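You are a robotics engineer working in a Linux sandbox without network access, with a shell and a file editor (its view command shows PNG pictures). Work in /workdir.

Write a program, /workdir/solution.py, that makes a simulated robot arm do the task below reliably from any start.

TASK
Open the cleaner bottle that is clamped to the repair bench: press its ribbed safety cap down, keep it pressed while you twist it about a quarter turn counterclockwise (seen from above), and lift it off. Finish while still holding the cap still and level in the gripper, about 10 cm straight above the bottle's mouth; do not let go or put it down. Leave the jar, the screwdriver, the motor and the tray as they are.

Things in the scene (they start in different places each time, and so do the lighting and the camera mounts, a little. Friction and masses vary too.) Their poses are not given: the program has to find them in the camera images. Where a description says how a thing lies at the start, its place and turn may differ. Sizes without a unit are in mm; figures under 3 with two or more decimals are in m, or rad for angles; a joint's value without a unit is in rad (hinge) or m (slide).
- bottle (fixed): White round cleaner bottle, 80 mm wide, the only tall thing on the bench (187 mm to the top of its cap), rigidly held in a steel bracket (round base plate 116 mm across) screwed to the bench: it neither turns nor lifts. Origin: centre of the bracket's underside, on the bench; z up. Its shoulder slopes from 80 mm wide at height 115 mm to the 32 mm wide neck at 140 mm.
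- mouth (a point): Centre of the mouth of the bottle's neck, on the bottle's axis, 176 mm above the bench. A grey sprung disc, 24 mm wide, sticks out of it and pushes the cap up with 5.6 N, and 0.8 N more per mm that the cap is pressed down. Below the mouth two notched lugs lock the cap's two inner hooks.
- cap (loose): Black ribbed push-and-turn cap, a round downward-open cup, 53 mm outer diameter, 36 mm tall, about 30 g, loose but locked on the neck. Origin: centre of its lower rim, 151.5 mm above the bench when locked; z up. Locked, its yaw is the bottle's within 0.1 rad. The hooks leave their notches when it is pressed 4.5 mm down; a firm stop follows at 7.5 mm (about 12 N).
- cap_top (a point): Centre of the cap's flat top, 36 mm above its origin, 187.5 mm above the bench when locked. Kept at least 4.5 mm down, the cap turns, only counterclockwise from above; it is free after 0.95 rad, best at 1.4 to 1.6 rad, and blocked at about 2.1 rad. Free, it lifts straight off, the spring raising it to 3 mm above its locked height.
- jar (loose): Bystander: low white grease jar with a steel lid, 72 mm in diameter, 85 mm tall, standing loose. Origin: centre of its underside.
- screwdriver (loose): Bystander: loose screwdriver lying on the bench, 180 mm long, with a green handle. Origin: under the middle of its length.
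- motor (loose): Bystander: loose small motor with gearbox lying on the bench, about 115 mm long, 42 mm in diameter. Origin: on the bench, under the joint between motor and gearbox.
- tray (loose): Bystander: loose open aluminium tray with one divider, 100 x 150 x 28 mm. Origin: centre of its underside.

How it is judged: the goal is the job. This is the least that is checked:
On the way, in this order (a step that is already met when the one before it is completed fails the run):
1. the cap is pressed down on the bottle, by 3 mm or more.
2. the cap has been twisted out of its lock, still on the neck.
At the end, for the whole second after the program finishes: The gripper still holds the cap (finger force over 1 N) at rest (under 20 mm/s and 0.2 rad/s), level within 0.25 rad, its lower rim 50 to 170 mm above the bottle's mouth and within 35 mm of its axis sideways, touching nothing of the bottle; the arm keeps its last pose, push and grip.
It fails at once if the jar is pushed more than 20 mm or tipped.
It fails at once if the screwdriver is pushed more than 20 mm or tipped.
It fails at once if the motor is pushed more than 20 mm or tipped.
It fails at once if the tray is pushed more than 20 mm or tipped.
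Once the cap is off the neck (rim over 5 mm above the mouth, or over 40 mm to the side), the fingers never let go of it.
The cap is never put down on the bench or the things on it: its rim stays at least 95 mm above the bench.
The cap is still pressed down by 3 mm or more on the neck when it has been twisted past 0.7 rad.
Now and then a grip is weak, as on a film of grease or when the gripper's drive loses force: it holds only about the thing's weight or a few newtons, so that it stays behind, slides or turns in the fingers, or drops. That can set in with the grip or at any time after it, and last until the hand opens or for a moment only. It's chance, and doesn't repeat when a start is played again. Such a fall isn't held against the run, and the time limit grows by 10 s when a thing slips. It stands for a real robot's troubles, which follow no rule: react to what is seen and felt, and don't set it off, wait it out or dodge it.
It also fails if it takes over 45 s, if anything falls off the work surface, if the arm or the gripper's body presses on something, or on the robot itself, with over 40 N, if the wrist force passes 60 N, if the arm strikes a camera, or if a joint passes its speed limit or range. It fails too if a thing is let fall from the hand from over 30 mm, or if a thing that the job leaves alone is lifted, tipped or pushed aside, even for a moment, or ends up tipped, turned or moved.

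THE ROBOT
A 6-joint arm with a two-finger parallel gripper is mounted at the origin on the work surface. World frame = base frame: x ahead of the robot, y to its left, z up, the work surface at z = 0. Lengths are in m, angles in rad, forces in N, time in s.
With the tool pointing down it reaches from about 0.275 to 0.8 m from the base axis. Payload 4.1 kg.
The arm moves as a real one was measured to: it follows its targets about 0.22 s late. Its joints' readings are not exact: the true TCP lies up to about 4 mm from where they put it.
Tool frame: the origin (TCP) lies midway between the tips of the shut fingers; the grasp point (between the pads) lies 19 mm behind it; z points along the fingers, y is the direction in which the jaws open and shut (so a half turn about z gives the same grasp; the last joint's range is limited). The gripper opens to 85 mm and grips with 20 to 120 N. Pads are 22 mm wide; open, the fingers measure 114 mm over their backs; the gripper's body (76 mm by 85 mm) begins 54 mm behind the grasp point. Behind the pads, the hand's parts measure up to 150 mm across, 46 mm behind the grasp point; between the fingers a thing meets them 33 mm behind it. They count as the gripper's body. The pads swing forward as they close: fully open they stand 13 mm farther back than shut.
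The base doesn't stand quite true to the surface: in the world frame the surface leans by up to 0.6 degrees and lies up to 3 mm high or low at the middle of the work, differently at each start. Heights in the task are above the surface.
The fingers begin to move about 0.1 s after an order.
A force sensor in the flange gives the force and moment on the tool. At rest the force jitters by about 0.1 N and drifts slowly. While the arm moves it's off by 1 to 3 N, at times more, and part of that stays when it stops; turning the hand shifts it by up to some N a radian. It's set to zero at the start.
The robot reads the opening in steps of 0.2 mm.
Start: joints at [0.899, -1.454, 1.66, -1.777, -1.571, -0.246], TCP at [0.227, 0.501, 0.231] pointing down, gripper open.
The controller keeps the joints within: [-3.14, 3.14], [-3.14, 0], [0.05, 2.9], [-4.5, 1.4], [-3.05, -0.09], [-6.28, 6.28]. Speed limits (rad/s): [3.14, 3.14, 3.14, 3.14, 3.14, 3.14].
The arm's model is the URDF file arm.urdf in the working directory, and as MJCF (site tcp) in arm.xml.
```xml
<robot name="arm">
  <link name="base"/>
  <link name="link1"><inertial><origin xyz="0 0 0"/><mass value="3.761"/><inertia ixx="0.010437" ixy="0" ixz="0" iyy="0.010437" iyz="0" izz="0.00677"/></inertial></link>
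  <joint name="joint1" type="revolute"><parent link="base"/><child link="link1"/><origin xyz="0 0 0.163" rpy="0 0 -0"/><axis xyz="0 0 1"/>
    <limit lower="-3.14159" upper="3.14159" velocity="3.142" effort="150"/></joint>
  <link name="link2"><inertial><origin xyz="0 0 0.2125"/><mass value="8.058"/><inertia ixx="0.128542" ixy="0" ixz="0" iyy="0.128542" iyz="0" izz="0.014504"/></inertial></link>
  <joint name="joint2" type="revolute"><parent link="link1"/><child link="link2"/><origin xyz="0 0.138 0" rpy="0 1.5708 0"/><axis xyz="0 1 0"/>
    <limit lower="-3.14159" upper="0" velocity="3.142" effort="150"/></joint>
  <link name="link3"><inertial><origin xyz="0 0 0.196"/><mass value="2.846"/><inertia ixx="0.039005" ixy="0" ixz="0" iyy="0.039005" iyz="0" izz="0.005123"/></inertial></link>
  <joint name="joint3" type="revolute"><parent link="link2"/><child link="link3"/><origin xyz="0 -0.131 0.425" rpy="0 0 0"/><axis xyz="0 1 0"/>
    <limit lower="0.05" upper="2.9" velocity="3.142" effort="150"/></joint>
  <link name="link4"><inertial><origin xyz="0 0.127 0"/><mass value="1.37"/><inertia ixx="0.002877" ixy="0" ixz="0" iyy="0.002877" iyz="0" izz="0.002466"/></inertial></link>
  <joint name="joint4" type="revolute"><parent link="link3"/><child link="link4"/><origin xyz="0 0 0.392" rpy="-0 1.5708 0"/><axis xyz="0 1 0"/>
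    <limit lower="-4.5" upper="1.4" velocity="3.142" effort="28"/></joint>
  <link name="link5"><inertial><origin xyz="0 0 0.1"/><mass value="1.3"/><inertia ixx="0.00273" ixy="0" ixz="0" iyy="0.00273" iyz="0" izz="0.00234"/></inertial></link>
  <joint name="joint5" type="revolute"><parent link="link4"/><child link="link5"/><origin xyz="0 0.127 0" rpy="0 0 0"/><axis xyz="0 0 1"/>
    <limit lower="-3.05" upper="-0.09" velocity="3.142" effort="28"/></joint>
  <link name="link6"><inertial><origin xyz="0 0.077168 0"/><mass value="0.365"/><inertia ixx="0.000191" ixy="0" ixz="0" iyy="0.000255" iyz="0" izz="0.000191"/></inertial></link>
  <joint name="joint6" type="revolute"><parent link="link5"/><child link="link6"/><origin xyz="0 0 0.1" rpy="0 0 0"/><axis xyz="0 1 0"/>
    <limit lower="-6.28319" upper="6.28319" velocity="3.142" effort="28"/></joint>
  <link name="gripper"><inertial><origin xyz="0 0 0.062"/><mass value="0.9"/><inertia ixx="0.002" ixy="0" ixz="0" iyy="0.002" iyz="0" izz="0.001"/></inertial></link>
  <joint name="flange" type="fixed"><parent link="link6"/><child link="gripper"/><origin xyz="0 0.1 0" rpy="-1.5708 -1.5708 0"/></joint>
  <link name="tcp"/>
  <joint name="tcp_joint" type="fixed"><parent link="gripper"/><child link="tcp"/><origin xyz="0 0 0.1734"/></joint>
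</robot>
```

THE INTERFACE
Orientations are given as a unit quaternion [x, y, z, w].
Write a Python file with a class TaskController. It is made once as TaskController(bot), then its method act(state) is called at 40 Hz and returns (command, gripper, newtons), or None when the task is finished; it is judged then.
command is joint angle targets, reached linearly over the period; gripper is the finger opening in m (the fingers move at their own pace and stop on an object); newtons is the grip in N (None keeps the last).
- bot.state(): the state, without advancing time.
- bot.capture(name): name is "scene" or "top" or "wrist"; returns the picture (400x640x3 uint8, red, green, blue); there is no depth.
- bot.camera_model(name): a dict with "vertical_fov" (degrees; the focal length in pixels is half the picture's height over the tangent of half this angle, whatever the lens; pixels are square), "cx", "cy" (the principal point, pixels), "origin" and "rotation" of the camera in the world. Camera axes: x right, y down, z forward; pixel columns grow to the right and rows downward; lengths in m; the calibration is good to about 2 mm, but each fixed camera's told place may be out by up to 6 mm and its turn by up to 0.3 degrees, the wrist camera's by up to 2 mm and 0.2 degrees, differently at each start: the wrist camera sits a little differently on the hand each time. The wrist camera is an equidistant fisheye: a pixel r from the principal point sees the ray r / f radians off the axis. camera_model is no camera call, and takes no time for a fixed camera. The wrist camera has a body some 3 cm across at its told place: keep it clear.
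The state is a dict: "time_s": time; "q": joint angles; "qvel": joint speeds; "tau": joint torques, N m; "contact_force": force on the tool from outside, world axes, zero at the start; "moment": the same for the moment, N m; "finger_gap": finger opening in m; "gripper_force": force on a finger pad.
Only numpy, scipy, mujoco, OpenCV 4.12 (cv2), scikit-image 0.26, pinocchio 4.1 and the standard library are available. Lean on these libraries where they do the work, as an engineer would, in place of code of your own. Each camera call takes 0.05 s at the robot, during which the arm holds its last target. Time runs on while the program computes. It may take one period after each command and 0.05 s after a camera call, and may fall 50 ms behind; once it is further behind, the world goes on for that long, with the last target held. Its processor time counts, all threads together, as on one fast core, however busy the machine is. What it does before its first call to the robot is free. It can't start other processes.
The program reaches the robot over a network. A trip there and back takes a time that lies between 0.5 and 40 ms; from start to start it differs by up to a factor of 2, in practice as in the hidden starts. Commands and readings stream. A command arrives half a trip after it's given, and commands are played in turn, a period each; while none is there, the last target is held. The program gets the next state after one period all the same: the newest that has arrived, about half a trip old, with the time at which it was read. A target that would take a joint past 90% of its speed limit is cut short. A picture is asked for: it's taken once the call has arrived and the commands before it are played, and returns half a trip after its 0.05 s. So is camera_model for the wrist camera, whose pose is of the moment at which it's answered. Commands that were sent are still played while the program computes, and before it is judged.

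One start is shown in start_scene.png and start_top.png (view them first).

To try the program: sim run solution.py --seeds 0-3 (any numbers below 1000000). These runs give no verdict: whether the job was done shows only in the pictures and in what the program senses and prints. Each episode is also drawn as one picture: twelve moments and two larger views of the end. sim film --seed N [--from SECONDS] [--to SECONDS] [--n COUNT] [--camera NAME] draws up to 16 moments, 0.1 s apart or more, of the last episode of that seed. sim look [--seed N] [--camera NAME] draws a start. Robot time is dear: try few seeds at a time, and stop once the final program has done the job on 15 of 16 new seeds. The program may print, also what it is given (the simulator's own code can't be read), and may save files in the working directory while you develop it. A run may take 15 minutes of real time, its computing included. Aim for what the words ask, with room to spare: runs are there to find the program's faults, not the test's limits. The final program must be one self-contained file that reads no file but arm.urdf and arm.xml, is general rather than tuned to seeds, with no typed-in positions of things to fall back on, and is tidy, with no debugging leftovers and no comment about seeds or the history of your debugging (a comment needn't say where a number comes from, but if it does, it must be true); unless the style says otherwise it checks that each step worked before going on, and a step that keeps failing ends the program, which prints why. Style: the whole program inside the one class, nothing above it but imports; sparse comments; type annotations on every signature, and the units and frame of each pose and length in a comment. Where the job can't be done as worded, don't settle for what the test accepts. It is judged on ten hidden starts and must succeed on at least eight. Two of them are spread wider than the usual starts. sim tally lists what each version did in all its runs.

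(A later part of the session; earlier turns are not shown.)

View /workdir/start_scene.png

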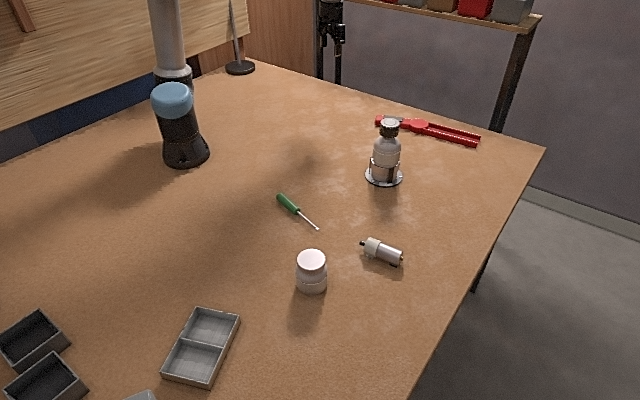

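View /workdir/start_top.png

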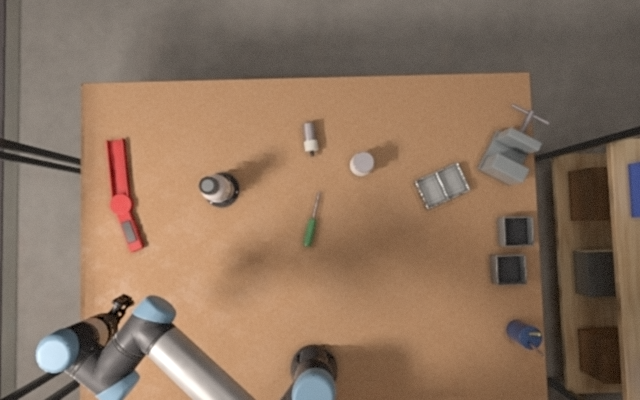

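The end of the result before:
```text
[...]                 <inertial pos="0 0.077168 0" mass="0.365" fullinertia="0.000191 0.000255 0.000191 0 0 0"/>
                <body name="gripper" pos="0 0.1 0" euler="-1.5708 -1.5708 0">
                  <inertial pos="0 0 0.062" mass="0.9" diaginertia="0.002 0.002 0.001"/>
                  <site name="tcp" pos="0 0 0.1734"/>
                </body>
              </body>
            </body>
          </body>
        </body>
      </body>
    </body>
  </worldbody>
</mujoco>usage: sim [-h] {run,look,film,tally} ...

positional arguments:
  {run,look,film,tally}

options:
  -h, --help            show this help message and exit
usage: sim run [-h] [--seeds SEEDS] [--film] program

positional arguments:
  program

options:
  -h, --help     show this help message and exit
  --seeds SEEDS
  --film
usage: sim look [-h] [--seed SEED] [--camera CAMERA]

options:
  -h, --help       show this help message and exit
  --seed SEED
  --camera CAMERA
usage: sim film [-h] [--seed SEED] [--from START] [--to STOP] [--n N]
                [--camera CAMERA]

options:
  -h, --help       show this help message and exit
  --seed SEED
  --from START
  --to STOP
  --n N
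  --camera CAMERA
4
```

```bash
cd /workdir; for s in 1 2 3; do sim look --seed $s; done; sim look --seed 1 --camera wrist;  sim look --seed 1 --camera top; ls pics; sim tally
```

```text
picture: /workdir/pics/look_1.png
picture: /workdir/pics/look_2.png
picture: /workdir/pics/look_3.png
picture: /workdir/pics/look_4.png
picture: /workdir/pics/look_5.png
look_1.png
look_2.png
look_3.png
look_4.png
look_5.png
no runs yet
```

View /workdir/pics/look_1.png

View /workdir/pics/look_2.png

View /workdir/pics/look_3.png

View /workdir/pics/look_4.png

View /workdir/pics/look_5.png

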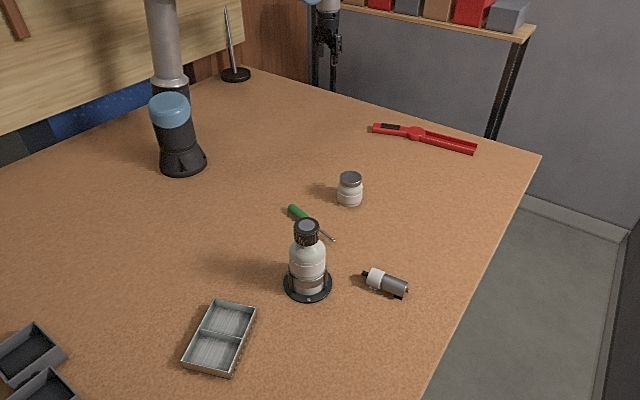

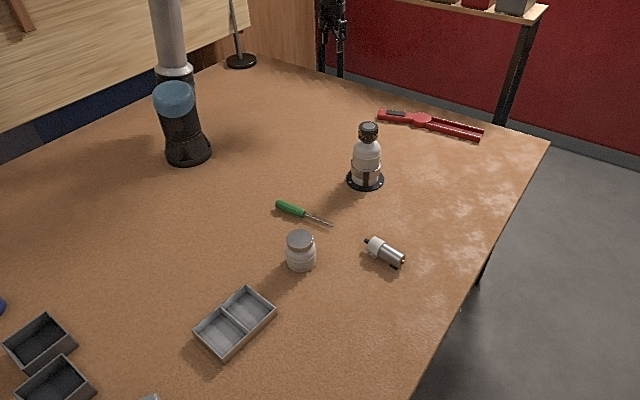

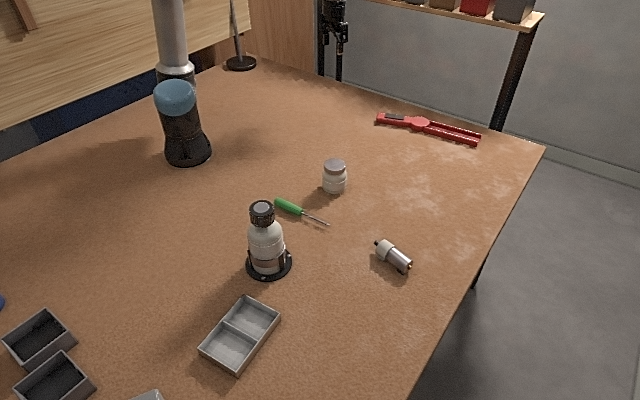

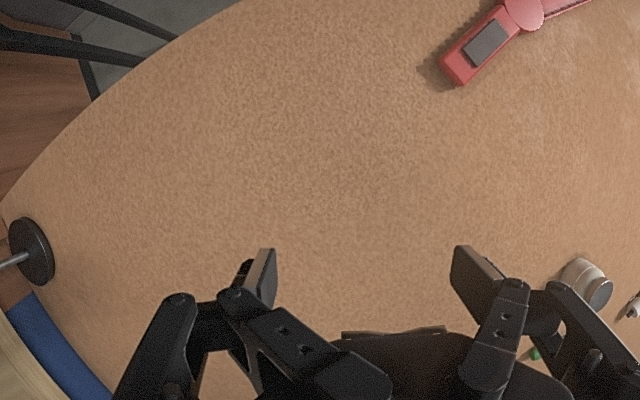

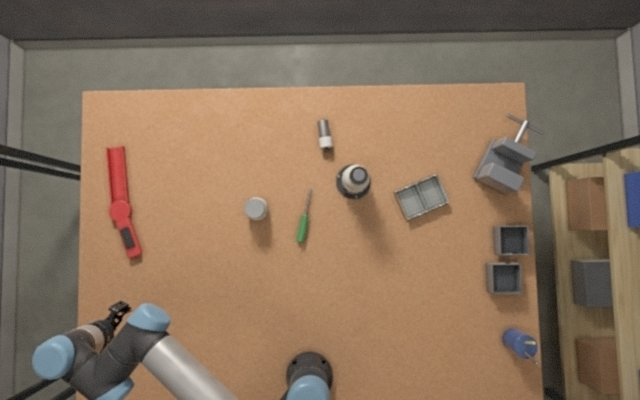

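```bash
cd /workdir; mkdir -p dev data; cat > dev/probe0.py <<'E'
import numpy as np, pickle, os, glob
class TaskController:
    def __init__(self, bot):
        self.bot=bot
    def act(self, s):
        d={'state':s}
        for c in ('scene','top','wrist'):
            d[c]=(self.bot.capture(c), self.bot.camera_model(c))
        n=len(glob.glob('/workdir/data/s_*.pkl'))
        import time
        pickle.dump(d,open('/workdir/data/s_%d.pkl'%time.time_ns(),'wb'))
        print(s); print({c:d[c][1] for c in ('scene','top','wrist')})
        return None
E
time sim run dev/probe0.py --seeds 0-1; ls data
```

```text
seed 0: ran (1.47 s)
  peaks (forces smoothed over 0.04 s; joint_speed as a share of its limit): {'wrist_N': 0.02, 'joint_speed': 0.0}
  printed:
    {'time_s': 0.0, 'q': array([ 0.898896, -1.4535  ,  1.660008, -1.777296, -1.5708  , -0.246108]), 'qvel': array([ 0.0012762 , -0.00048232, -0.00163612, -0.0017461 , -0.00125353,
           -0.000728  ]), 'tau': array([-3.54543698e-02, -2.79988417e+01, -2.26326716e+01, -2.50151739e+00,
            2.98698513e-03,  1.39028831e-03]), 'contact_force': array([0., 0., 0.]), 'moment': array([-5.00106040e-05, -7.03665176e-04,  4.25654383e-04]), 'gripper_force': 0.0, 'finger_gap': 0.085413}
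    {'scene': {'vertical_fov': 53.0614619623313, 'cx': 319.7419851166524, 'cy': 202.60765595819092, 'origin': array([ 0.98725774, -0.61889297,  0.78500637]), 'rotation': array([ 0.86878343,  0.28374859, -0.12382429, -0.38648367])}, 'top': {'vertical_fov': 50.11623940987411, 'cx': 316.79740749209157, 'cy': 194.28659401846892, 'origin': array([ 0.48972808, -0.046554  ,  1.3949508 ]), 'rotation': array([-0.70407574,  0.70936179, -0.02199289,  0.02448505])}, 'wrist': {'vertical_fov': 65.70646984690485, 'cx': 324.2579088134829, 'cy': 198.60870927253671, 'origin': array([0.23666399, 0.57117392, 0.37442316]), 'rotation': array([ 0.96854797, -0.20906482, -0.02834532,  0.13192148])}}
seed 1: ran (1.47 s)
  peaks (forces smoothed over 0.04 s; joint_speed as a share of its limit): {'wrist_N': 0.02, 'joint_speed': 0.0}
  printed:
    {'time_s': 0.0, 'q': array([ 0.898896, -1.4535  ,  1.659996, -1.777296, -1.5708  , -0.246096]), 'qvel': array([-9.62367098e-05,  6.55048964e-04, -9.47890207e-04, -1.12163845e-03,
            3.47308132e-03,  1.68250037e-03]), 'tau': array([-2.62283689e-01, -2.76201889e+01, -2.26880915e+01, -2.51692016e+00,
            2.75940211e-03,  3.18304942e-03]), 'contact_force': array([0., 0., 0.]), 'moment': array([0.00815588, 0.00543694, 0.00307323]), 'gripper_force': 0.0, 'finger_gap': 0.085413}
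    {'scene': {'vertical_fov': 53.0614619623313, 'cx': 319.7419851166524, 'cy': 202.60765595819092, 'origin': array([ 0.9960811 , -0.6355207 ,  0.74394959]), 'rotation': array([ 0.86258636,  0.2736003 , -0.1285004 , -0.4056788 ])}, 'top': {'vertical_fov': 50.11623940987411, 'cx': 316.79740749209157, 'cy': 194.28659401846892, 'origin': array([ 0.48369131, -0.02744199,  1.41398322]), 'rotation': array([-0.6995295 ,  0.71382914, -0.02307437,  0.02395855])}, 'wrist': {'vertical_fov': 65.70646984690485, 'cx': 324.2579088134829, 'cy': 198.60870927253671, 'origin': array([0.23666496, 0.57117335, 0.37442108]), 'rotation': array([ 0.96854795, -0.20906489, -0.02834534,  0.13192149])}}
2 run
s_1799219936564696589.pkl
s_1799219937126298191.pkl

real	0m2.847s
user	0m0.021s
sys	0m0.011s
```

```bash
cd /workdir; sed -i '/print/d' dev/probe0.py; sim run dev/probe0.py --seeds 2-23 | grep -c ran; cat > dev/show.py <<'E'
import pickle,glob,numpy as np,cv2
fs=sorted(glob.glob('data/s_*.pkl'))
D=[pickle.load(open(f,'rb')) for f in fs]
for c in ('scene','top'):
    ims=[cv2.resize(d[c][0],None,fx=.6,fy=.6,interpolation=cv2.INTER_AREA) for d in D]
    cv2.imwrite(f'pics/all_{c}.png',np.vstack([np.hstack(ims[i:i+4]) for i in range(0,24,4)])[...,::-1])
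E
python3 dev/show.py
```

View /workdir/pics/all_scene.png

View /workdir/pics/all_top.png

```text
22
```

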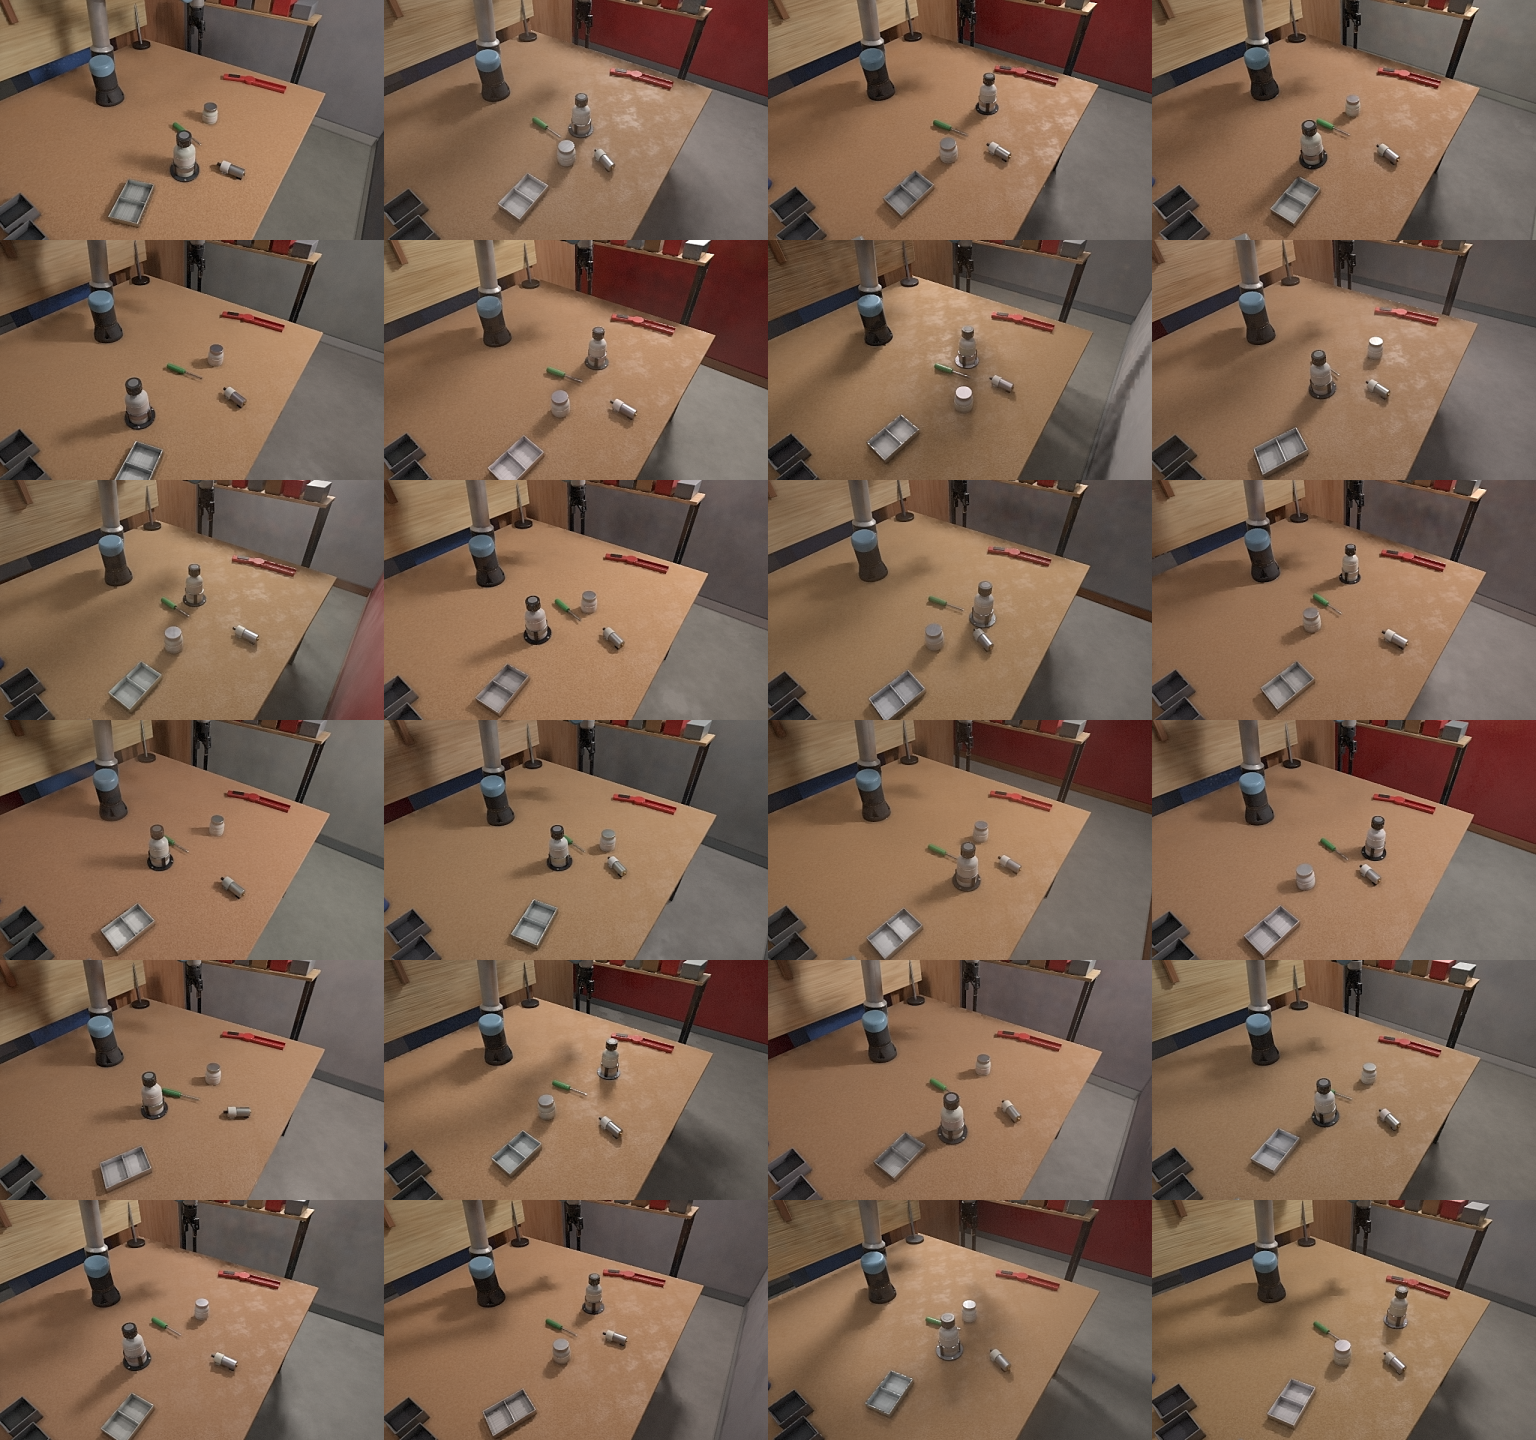

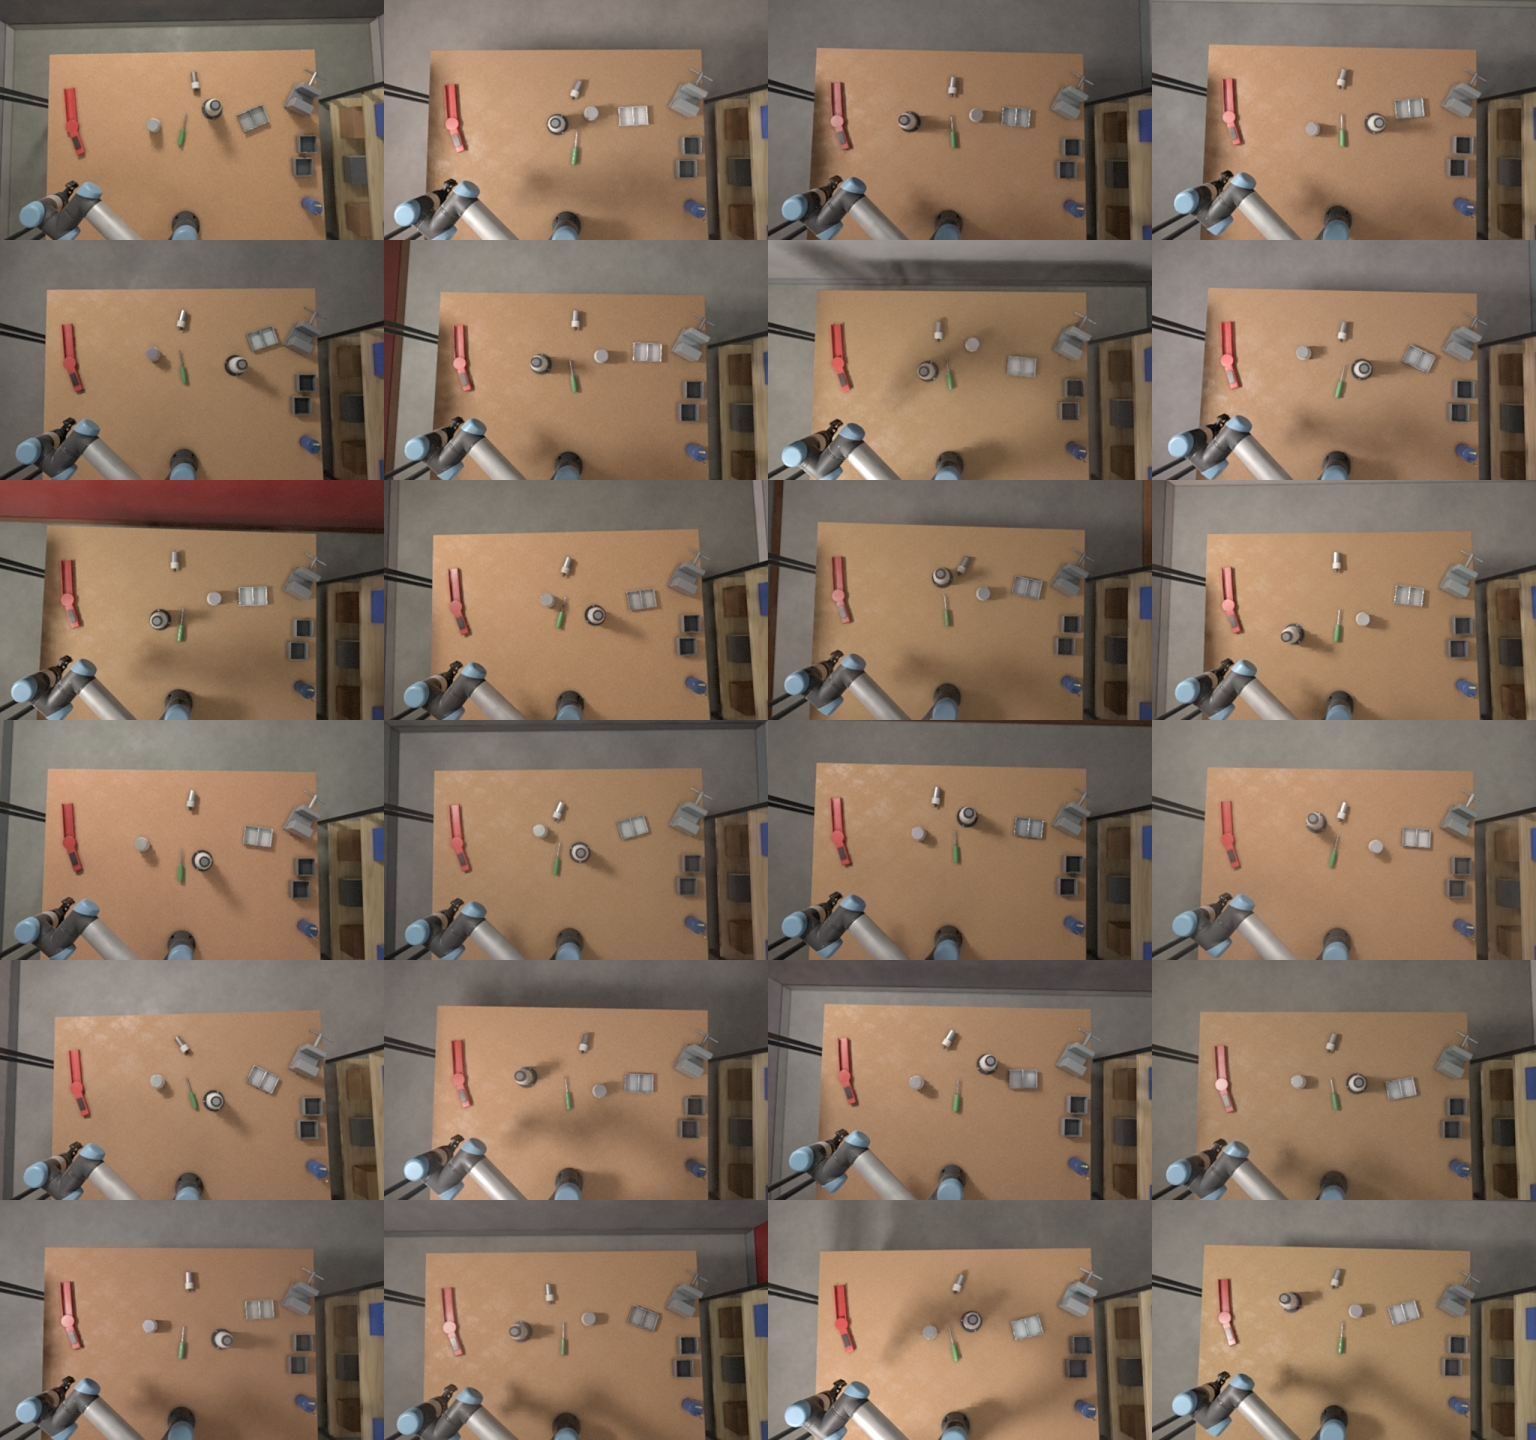

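```bash
cd /workdir; cat > dev/coarse.py <<'E'
import pickle,glob,numpy as np,cv2,time
from scipy.spatial.transform import Rotation as R
def project(cam,P):
    p=(P-cam['origin'])@R.from_quat(cam['rotation']).as_matrix()
    f=200/np.tan(np.radians(cam['vertical_fov'])/2)
    return p[...,:2]/p[...,2:]*f+[cam['cx'],cam['cy']]
def sample(img,cam,P):
    uv=project(cam,P).astype(np.float32)
    return cv2.remap(img,uv[...,0],uv[...,1],cv2.INTER_LINEAR,borderMode=cv2.BORDER_REPLICATE)
def ring(r,z,a): return np.c_[r*np.cos(a),r*np.sin(a),np.full(len(a),z)]
def score(d,xy):
    tot=0;parts=[]
    base=np.c_[xy,np.zeros(len(xy))][:,None]
    for c in ('scene','top'):
        img,cam=d[c]
        L=np.log(cv2.GaussianBlur(img.astype(np.float32),(0,0),0.8)+8)
        warm=L[...,0]-L[...,2]; lum=L.mean(2)
        bench=np.median(sample(warm,cam,G[::7,None]))
        grey=np.clip(2*(0.85-warm/bench),0,1).astype(np.float32)
        full=np.linspace(0,2*np.pi,10,endpoint=False)
        to=cam['origin'][:2]-xy
        az=np.arctan2(to[:,1],to[:,0])[:,None]
        def pts(r,z,a):
            return base+np.stack([r*np.cos(az+a),r*np.sin(az+a),np.full((len(xy),len(a)),z)],-1)
        front=np.linspace(-1,1,5)
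        if c=='scene':
            cap=np.concatenate([pts(.0265,.165,front),pts(.0265,.18,front)],1); body=np.concatenate([pts(.033,.122,front),pts(.04,.1,front)],1)
        else:
            cap=pts(.022,.1875,full); body=pts(.035,.12,np.linspace(-1.5,1.5,8))
        plate=pts(.05,.004,np.linspace(-1.8,1.8,8))
        g=[sample(grey,cam,p).mean(1) for p in (cap,body,plate)]
        lc,lb=sample(lum,cam,cap),sample(lum,cam,body)
        con=(lb.mean(1)-lc.mean(1)-0.5*(lb.std(1)+lc.std(1)))
        parts.append(np.mean(g,0)+np.clip(con,-1,1))
    return np.minimum(*parts)+0.5*(parts[0]+parts[1]),parts
gx,gy=np.meshgrid(np.arange(.2,.85,.006),np.arange(-.6,.6,.006))
xy=np.c_[gx.ravel(),gy.ravel()]; xy=xy[(np.hypot(*xy.T)>.27)&(np.hypot(*xy.T)<.82)]
G=np.c_[xy,np.zeros(len(xy))]
crops=[]
for f in sorted(glob.glob('data/s_*.pkl')):
    d=pickle.load(open(f,'rb')); t=time.time()
    s,parts=score(d,xy); i=s.argmax(); b=xy[i]
    o=s[np.hypot(*(xy-b).T)>.05].max()
    print(b.round(3),s[i].round(2),o.round(2),[p[i].round(2) for p in parts],round(time.time()-t,2))
    for c in ('scene','top'):
        img,cam=d[c]; u=project(cam,np.r_[b,.1]).round().astype(int)
        im=cv2.resize(img[u[1]-50:u[1]+50,u[0]-32:u[0]+32],None,fx=3,fy=3,interpolation=cv2.INTER_CUBIC)
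        for p in project(cam,np.r_[b,0]+ring(.0265,.1875,np.linspace(0,6.28,12))):
            cv2.circle(im,tuple(((p-u+[32,50]+.5)*3).astype(int)),1,(0,255,0),-1)
        crops.append(im)
cv2.imwrite('pics/crops.png',np.vstack([np.hstack(crops[i:i+10]) for i in range(0,40,10)])[...,::-1])
E
python3 dev/coarse.py
```

View /workdir/pics/crops.png

```text
[ 0.62 -0.15] 2.58 1.89 [np.float32(1.46), np.float32(1.23)] 0.14
[0.26  0.534] 1.7 1.7 [np.float32(0.82), np.float32(0.94)] 0.11
[0.548 0.222] 1.95 1.91 [np.float32(0.99), np.float32(0.97)] 0.11
[ 0.524 -0.192] 2.87 1.63 [np.float32(1.43), np.float32(1.46)] 0.11
[ 0.518 -0.288] 2.77 2.21 [np.float32(1.42), np.float32(1.37)] 0.13
[0.542 0.162] 1.75 1.53 [np.float32(0.8), np.float32(1.11)] 0.12
[0.5   0.126] 1.72 1.68 [np.float32(0.96), np.float32(0.83)] 0.1
[ 0.512 -0.126] 2.28 1.61 [np.float32(0.99), np.float32(1.59)] 0.1
[0.452 0.108] 1.8 1.25 [np.float32(0.9), np.float32(0.91)] 0.11
[0.26  0.528] 2.01 1.97 [np.float32(1.12), np.float32(0.97)] 0.11
[0.662 0.048] 1.82 1.54 [np.float32(0.9), np.float32(0.95)] 0.12
[0.374 0.246] 2.33 1.41 [np.float32(1.28), np.float32(1.13)] 0.11
[ 0.446 -0.102] 2.27 1.74 [np.float32(1.02), np.float32(1.46)] 0.12
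[ 0.488 -0.06 ] 2.5 1.77 [np.float32(1.16), np.float32(1.52)] 0.12
[ 0.662 -0.084] 1.92 1.56 [np.float32(0.84), np.float32(1.32)] 0.13
[0.2   0.522] 1.99 1.95 [np.float32(1.03), np.float32(0.98)] 0.12
[ 0.452 -0.144] 2.14 1.89 [np.float32(0.99), np.float32(1.33)] 0.13
[0.554 0.246] 1.85 1.67 [np.float32(1.26), np.float32(0.81)] 0.12
[ 0.626 -0.174] 2.48 1.4 [np.float32(1.16), np.float32(1.47)] 0.11
[ 0.548 -0.12 ] 2.14 1.94 [np.float32(0.91), np.float32(1.57)] 0.12
[ 0.44  -0.222] 2.83 1.66 [np.float32(1.53), np.float32(1.38)] 0.11
[0.2   0.546] 1.72 1.62 [np.float32(1.18), np.float32(0.75)] 0.12
[ 0.548 -0.09 ] 2.45 1.75 [np.float32(1.13), np.float32(1.53)] 0.12
[0.632 0.252] 1.96 1.95 [np.float32(1.12), np.float32(0.94)] 0.13
```

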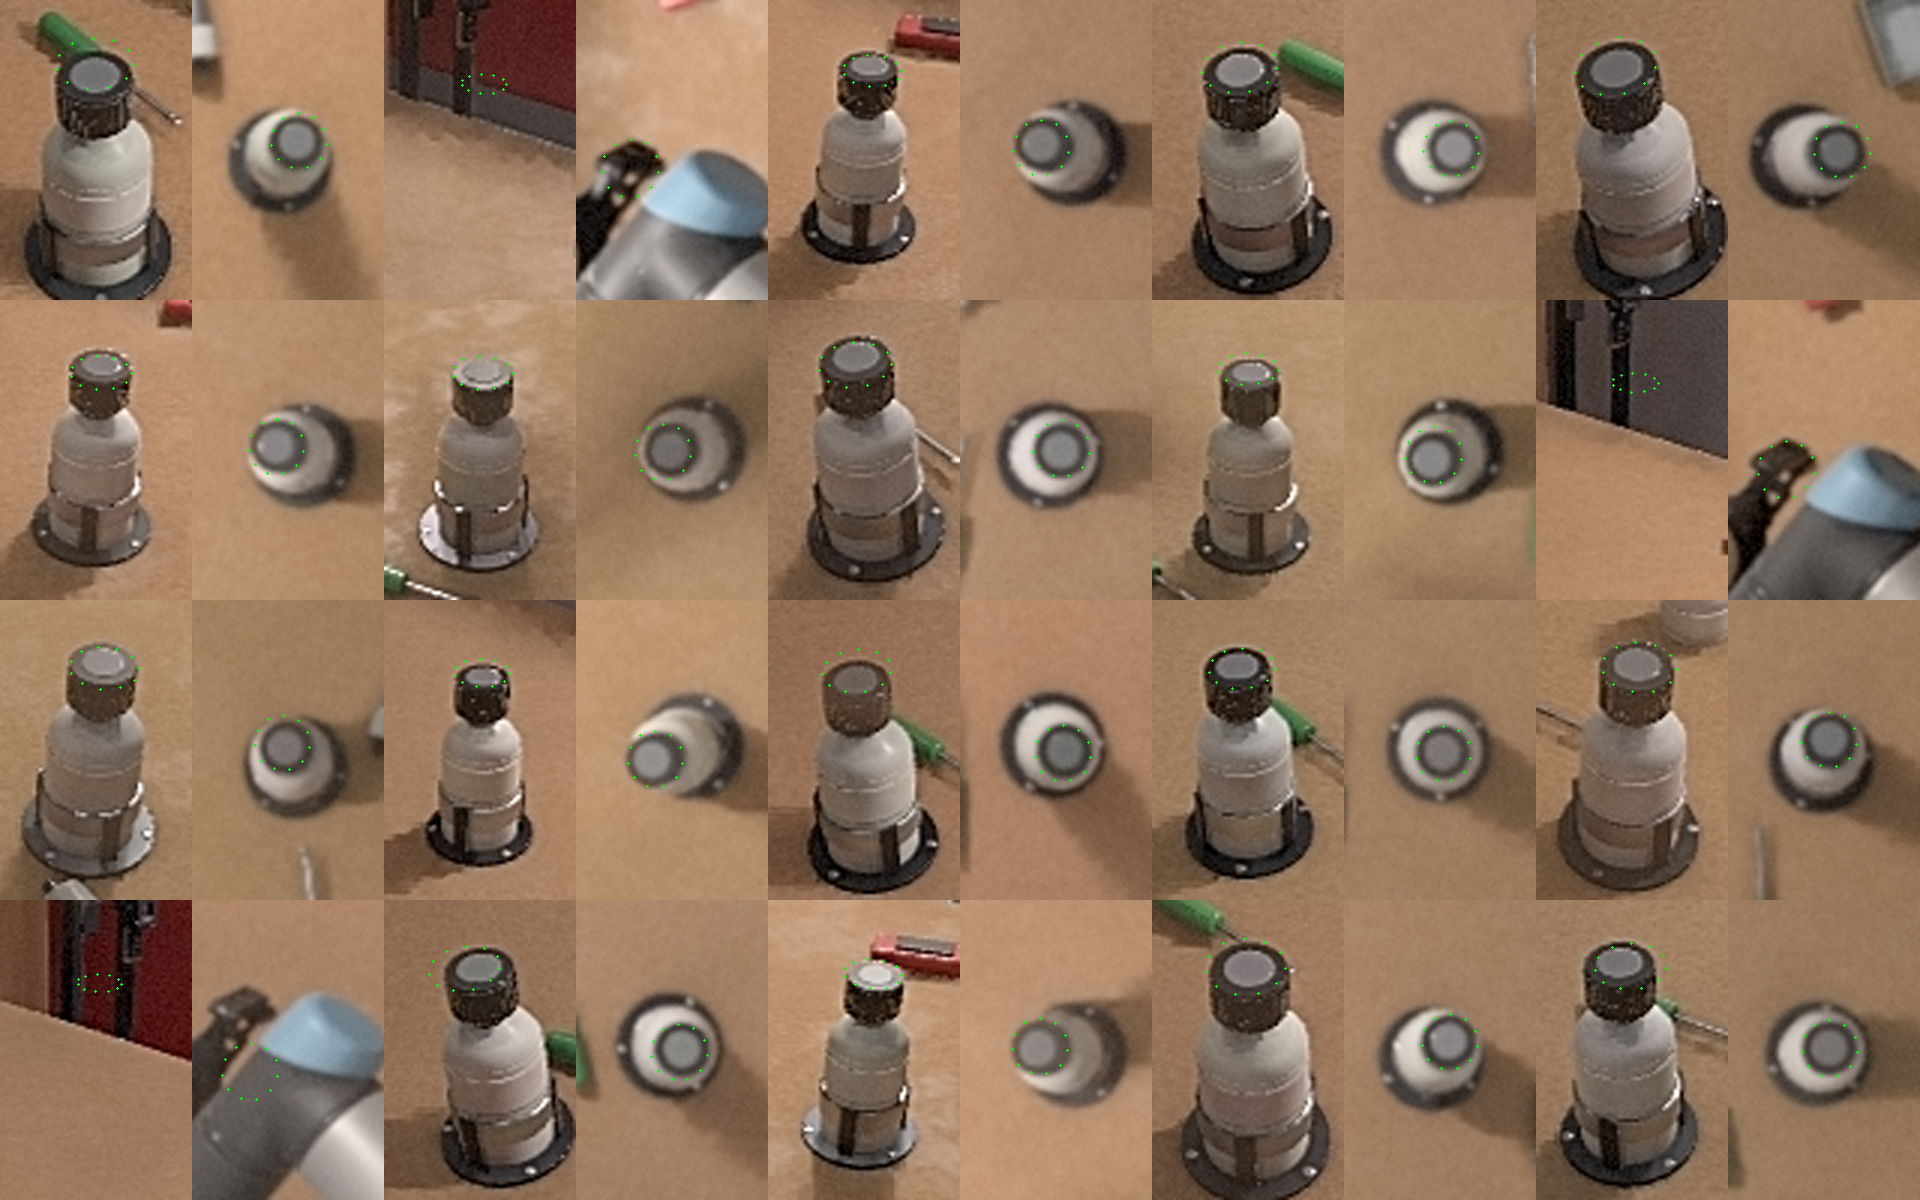

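```bash
cd /workdir; cat > dev/coarse.py <<'E'
import pickle,glob,numpy as np,cv2,time
from scipy.spatial.transform import Rotation as R
from scipy.ndimage import maximum_filter
def project(cam,P):
    p=(P-cam['origin'])@R.from_quat(cam['rotation']).as_matrix()
    f=200/np.tan(np.radians(cam['vertical_fov'])/2)
    return p[...,:2]/p[...,2:]*f+[cam['cx'],cam['cy']]
def sample(img,cam,P):
    uv=project(cam,P).astype(np.float32)
    return cv2.remap(img,uv[...,0],uv[...,1],cv2.INTER_LINEAR,borderMode=cv2.BORDER_REPLICATE)
def ring(r,z,a): return np.c_[r*np.cos(a),r*np.sin(a),np.full(len(a),z)]
def maps(img,cam):
    L=np.log(img.astype(np.float32)+8)
    warm=cv2.GaussianBlur(L[...,0]-L[...,2],(0,0),1); lum=L.mean(2)
    bench=np.median(sample(warm,cam,G[::7,None]))
    return lum,np.clip(2*(0.85-warm/bench),0,1).astype(np.float32)
def cands(d):
    img,cam=d['top']; lum,grey=maps(img,cam)
    full=np.linspace(0,2*np.pi,12,endpoint=False)
    base=G[:,None]
    disc=sample(lum,cam,base+ring(.008,.1875,full)); rim=sample(lum,cam,base+ring(.0225,.1875,full)); 
    sh=sample(lum,cam,base+ring(.034,.16,full))
    s=np.clip(np.minimum(np.percentile(disc-rim,25,axis=1),np.percentile(sh-rim,25,axis=1)),-1,.3)/.3
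    plate=sample(grey,cam,base+ring(.045,.0,full)).mean(1); out=sample(grey,cam,base+ring(.085,.05,full)).mean(1)
    s1=s+plate-out
    img,cam=d['scene']; lum,grey=maps(img,cam)
    ax=np.c_[np.zeros((6,2)),np.linspace(0,.13,6)]
    s2=sample(grey,cam,base+ax).mean(1)
    return s1+s2,(s,plate,out,s2)
gx,gy=np.meshgrid(np.arange(.1,.85,.004),np.arange(-.6,.6,.004))
xy=np.c_[gx.ravel(),gy.ravel()]; xy=xy[(np.hypot(*xy.T)>.27)&(np.hypot(*xy.T)<.82)][:]
xy=xy[xy[:,0]>.22]
G=np.c_[xy,np.zeros(len(xy))]
print(len(G))
for f in sorted(glob.glob('data/s_*.pkl')):
    d=pickle.load(open(f,'rb')); t=time.time()
    s,parts=cands(d); i=s.argmax(); b=xy[i]
    o=np.where(np.hypot(*(xy-b).T)>.05,s,-9); j=o.argmax()
    print(b.round(3),s[i].round(2),np.round([p[i] for p in parts],2),'|',xy[j].round(2),o[j].round(2),np.round([p[j] for p in parts],2),round(time.time()-t,2))
E
sed -i 's/0.004/0.0045/; s/,\.004)/,.0045)/g' dev/coarse.py; python3 dev/coarse.py
```

```text
30307
[ 0.618 -0.15 ] 2.81 [1.   0.94 0.   0.87] | [ 0.58 -0.39] 1.66 [-0.04  0.97  0.24  0.97] 0.14
[0.541 0.048] 2.74 [1.   0.98 0.   0.76] | [ 0.59 -0.35] 1.62 [-0.18  0.97  0.17  1.  ] 0.13
[0.55  0.219] 2.42 [1.   0.86 0.   0.56] | [ 0.6  -0.36] 1.8 [0.06 0.93 0.14 0.94] 0.12
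[ 0.523 -0.195] 2.67 [1.   0.98 0.   0.69] | [ 0.63 -0.37] 1.68 [0.   0.85 0.18 1.  ] 0.12
[ 0.519 -0.285] 2.79 [1.   0.93 0.   0.86] | [ 0.67 -0.47] 1.71 [-0.04  1.    0.25  1.  ] 0.12
[0.541 0.16 ] 2.38 [0.94 0.93 0.   0.51] | [ 0.63 -0.42] 1.77 [0.01 0.89 0.13 1.  ] 0.12
[0.501 0.115] 2.19 [0.99 0.65 0.   0.54] | [ 0.54 -0.37] 1.48 [-0.14  0.98  0.17  0.81] 0.13
[ 0.51  -0.128] 2.47 [1.   0.94 0.   0.52] | [ 0.58 -0.42] 1.74 [0.02 1.   0.12 0.83] 0.14
[0.447 0.106] 2.16 [1.   0.79 0.   0.36] | [ 0.6  -0.37] 1.48 [-0.07  0.95  0.23  0.82] 0.13
[ 0.483 -0.146] 2.41 [1.   0.87 0.   0.54] | [ 0.58 -0.39] 1.73 [0.01 0.83 0.11 1.  ] 0.12
[0.658 0.043] 2.34 [1.   0.69 0.   0.65] | [ 0.62 -0.42] 1.66 [-0.04  0.98  0.12  0.83] 0.12
[0.375 0.246] 2.41 [1.   0.91 0.   0.5 ] | [ 0.59 -0.38] 1.63 [-0.06  0.98  0.13  0.83] 0.12
[ 0.447 -0.105] 2.63 [1.   0.89 0.   0.74] | [ 0.59 -0.4 ] 1.63 [-0.06  0.98  0.13  0.83] 0.13
[ 0.492 -0.06 ] 2.58 [1.   0.89 0.   0.69] | [ 0.64 -0.39] 1.66 [-0.01  0.84  0.17  1.  ] 0.13
[ 0.663 -0.083] 2.36 [1.   0.87 0.   0.49] | [ 0.62 -0.42] 1.77 [0.02 0.95 0.13 0.91] 0.12
[0.64  0.124] 2.2 [0.99 0.65 0.   0.56] | [ 0.58 -0.4 ] 1.53 [-0.08  0.94  0.16  0.83] 0.12
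[ 0.456 -0.146] 2.46 [1.   0.95 0.   0.51] | [ 0.57 -0.42] 1.62 [-0.04  1.    0.15  0.82] 0.12
[0.55  0.246] 2.07 [1.   0.62 0.   0.45] | [ 0.55 -0.36] 1.4 [0.05 0.75 0.24 0.83] 0.13
[ 0.627 -0.173] 2.58 [1.   0.97 0.   0.61] | [ 0.56 -0.37] 1.41 [-0.24  0.93  0.11  0.83] 0.13
[ 0.55  -0.119] 2.39 [0.76 0.95 0.   0.67] | [ 0.52 -0.35] 1.55 [-0.19  1.    0.09  0.83] 0.12
[ 0.438 -0.227] 2.7 [1.   0.99 0.   0.71] | [ 0.62 -0.42] 1.57 [-0.07  0.82  0.18  1.  ] 0.12
[0.519 0.241] 2.18 [0.99 0.71 0.   0.48] | [ 0.58 -0.42] 1.79 [0.04 1.   0.08 0.83] 0.12
[ 0.55  -0.092] 2.68 [1.   0.97 0.   0.71] | [ 0.51 -0.36] 1.57 [-0.09  1.    0.17  0.83] 0.12
[0.636 0.246] 2.5 [1.   0.96 0.   0.54] | [ 0.59 -0.37] 1.71 [-0.16  1.    0.09  0.95] 0.12
```

```bash
cd /workdir; cat > dev/base.py <<'E'
import numpy as np, mujoco, cv2, pickle, time
from scipy.spatial.transform import Rotation
class Base:
    DT=0.025
    def __init__(self, bot):
        self.bot=bot
        self.model=mujoco.MjModel.from_xml_path('arm.xml'); self.data=mujoco.MjData(self.model)
        self.job=self.run(); self.opening=.085; self.newtons=20.; self.q=None; self.log=[]; self.pics=[]; self.tag=''
    def act(self,s):
        self.state=s
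        if self.q is None:
            self.q=np.array(s['q']); self.pos,Rm=self.fk(self.q); self.yaw=np.arctan2(Rm[1,0],Rm[0,0])
        try: next(self.job)
        except StopIteration:
            pickle.dump((self.log,self.pics),open('/workdir/data/r_%d.pkl'%time.time_ns(),'wb')); return None
        self.q=self.ik(self.pos,self.yaw)
        p,Rm=self.fk(s['q'])
        self.log.append(dict(s,cmd=self.pos.copy(),cyaw=self.yaw,p=p,yaw=np.arctan2(Rm[1,0],Rm[0,0]),tag=self.tag))
        return self.q,self.opening,self.newtons
    def fk(self,q):
        self.data.qpos[:]=q; mujoco.mj_kinematics(self.model,self.data)
        return self.data.site_xpos[0].copy(),self.data.site_xmat[0].reshape(3,3).copy()
    def ik(self,pos,yaw):
        want=Rotation.from_euler('xz',[np.pi,yaw]).as_matrix(); q=self.q.copy(); J=np.zeros((6,6))
        for _ in range(3):
            p,Rm=self.fk(q); mujoco.mj_comPos(self.model,self.data); mujoco.mj_jacSite(self.model,self.data,J[:3],J[3:],0)
            q+=np.linalg.solve(J,np.r_[pos-p,Rotation.from_matrix(want@Rm.T).as_rotvec()])
        return q
    def move(self,pos,yaw,T):
        p0,y0=self.pos.copy(),self.yaw; n=int(T/self.DT)
        for i in range(1,n+1):
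            u=i/n; u=u*u*(3-2*u); self.pos=p0+u*(np.array(pos)-p0); self.yaw=y0+u*(yaw-y0); yield
    def wait(self,T):
        for _ in range(int(T/self.DT)): yield
    def snap(self,c='wrist'):
        v=(self.bot.capture(c),self.bot.camera_model(c)); self.pics.append((self.tag,c,v,self.fk(self.state['q']))); return v
    def coarse(self):
        def project(cam,P):
            p=(P-cam['origin'])@Rotation.from_quat(cam['rotation']).as_matrix()
            return p[...,:2]/p[...,2:]*200/np.tan(np.radians(cam['vertical_fov'])/2)+[cam['cx'],cam['cy']]
        def sample(img,cam,P):
            uv=project(cam,P).astype(np.float32)
            return cv2.remap(img,uv[...,0],uv[...,1],cv2.INTER_LINEAR,borderMode=cv2.BORDER_REPLICATE)
        full=np.linspace(0,2*np.pi,12,endpoint=False)
        ring=lambda r,z: np.c_[r*np.cos(full),r*np.sin(full),np.full(12,z)]
        gx,gy=np.meshgrid(np.arange(.3,.75,.003),np.arange(-.35,.35,.004)); G=np.c_[gx.ravel(),gy.ravel(),0*gx.ravel()]; b=G[:,None]
        img,cam=self.snap('top'); lum=np.log(img.astype(np.float32)+8).mean(2)
        disc,rim,sh=[sample(lum,cam,b+ring(*a)) for a in ((.008,.1875),(.0225,.1875),(.034,.16))]
        return G[np.minimum(np.percentile(disc-rim,25,axis=1),np.percentile(sh-rim,25,axis=1)).argmax(),:2]
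E
cat dev/base.py - > dev/probe1.py <<'E'
class TaskController(Base):
    def run(self):
        print(self.pos,self.yaw)
        xy=self.coarse(); print(xy)
        yield from self.move(self.pos+[0,0,.05],self.yaw,.4)
        y0=self.yaw
        yield from self.move([*xy,.26],y0,1.8); yield from self.wait(.6); self.snap()
        yield from self.move([*xy,.21],y0,.6); yield from self.wait(.6); self.snap()
        yield from self.move([*xy,.21],y0-np.pi/2,1.2); yield from self.wait(.6); self.snap()
        yield from self.move([*xy,.21],y0-np.pi,1.2); yield from self.wait(.6); self.snap()
E
sim run dev/probe1.py --seeds 6,12,0 || sim run dev/probe1.py --seeds 6-8
cat > dev/pics.py <<'E'
import pickle,glob,numpy as np,cv2,sys
n=int(sys.argv[1]);rows=[]
for f in sorted(glob.glob('data/r_*.pkl'))[-n:]:
    log,pics=pickle.load(open(f,'rb'))
    rows.append(np.hstack([p[2][0][:,100:580] for p in pics if p[1]=='wrist']))
cv2.imwrite('pics/w.png',np.vstack(rows)[...,::-1])
E
python3 dev/pics.py 3
```

View /workdir/pics/w.png

```text
seed 6: ran (9.13 s, 0.07 s of it while the program computed)
  peaks (forces smoothed over 0.04 s; joint_speed as a share of its limit): {'wrist_N': 0.88, 'joint_speed': 0.6}
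  printed:
    [0.22716105 0.50087804 0.23130534] 1.1449956732059041
    [0.501 0.118]
seed 12: ran (9.12 s, 0.07 s of it while the program computed)
  peaks (forces smoothed over 0.04 s; joint_speed as a share of its limit): {'wrist_N': 1.19, 'joint_speed': 0.6}
  printed:
    [0.22715504 0.50088076 0.23130534] 1.1450076732059045
    [ 0.447 -0.102]
seed 0: ran (9.12 s, 0.07 s of it while the program computed)
  peaks (forces smoothed over 0.04 s; joint_speed as a share of its limit): {'wrist_N': 1.02, 'joint_speed': 0.6}
  printed:
    [0.22715841 0.50087471 0.23129953] 1.1450076732359487
    [0.54  0.046]
seed 0 drawn, picture: /workdir/pics/film_27_0.png
seed 6 drawn, picture: /workdir/pics/film_27_6.png
seed 12 drawn, picture: /workdir/pics/film_27_12.png
3 run
```

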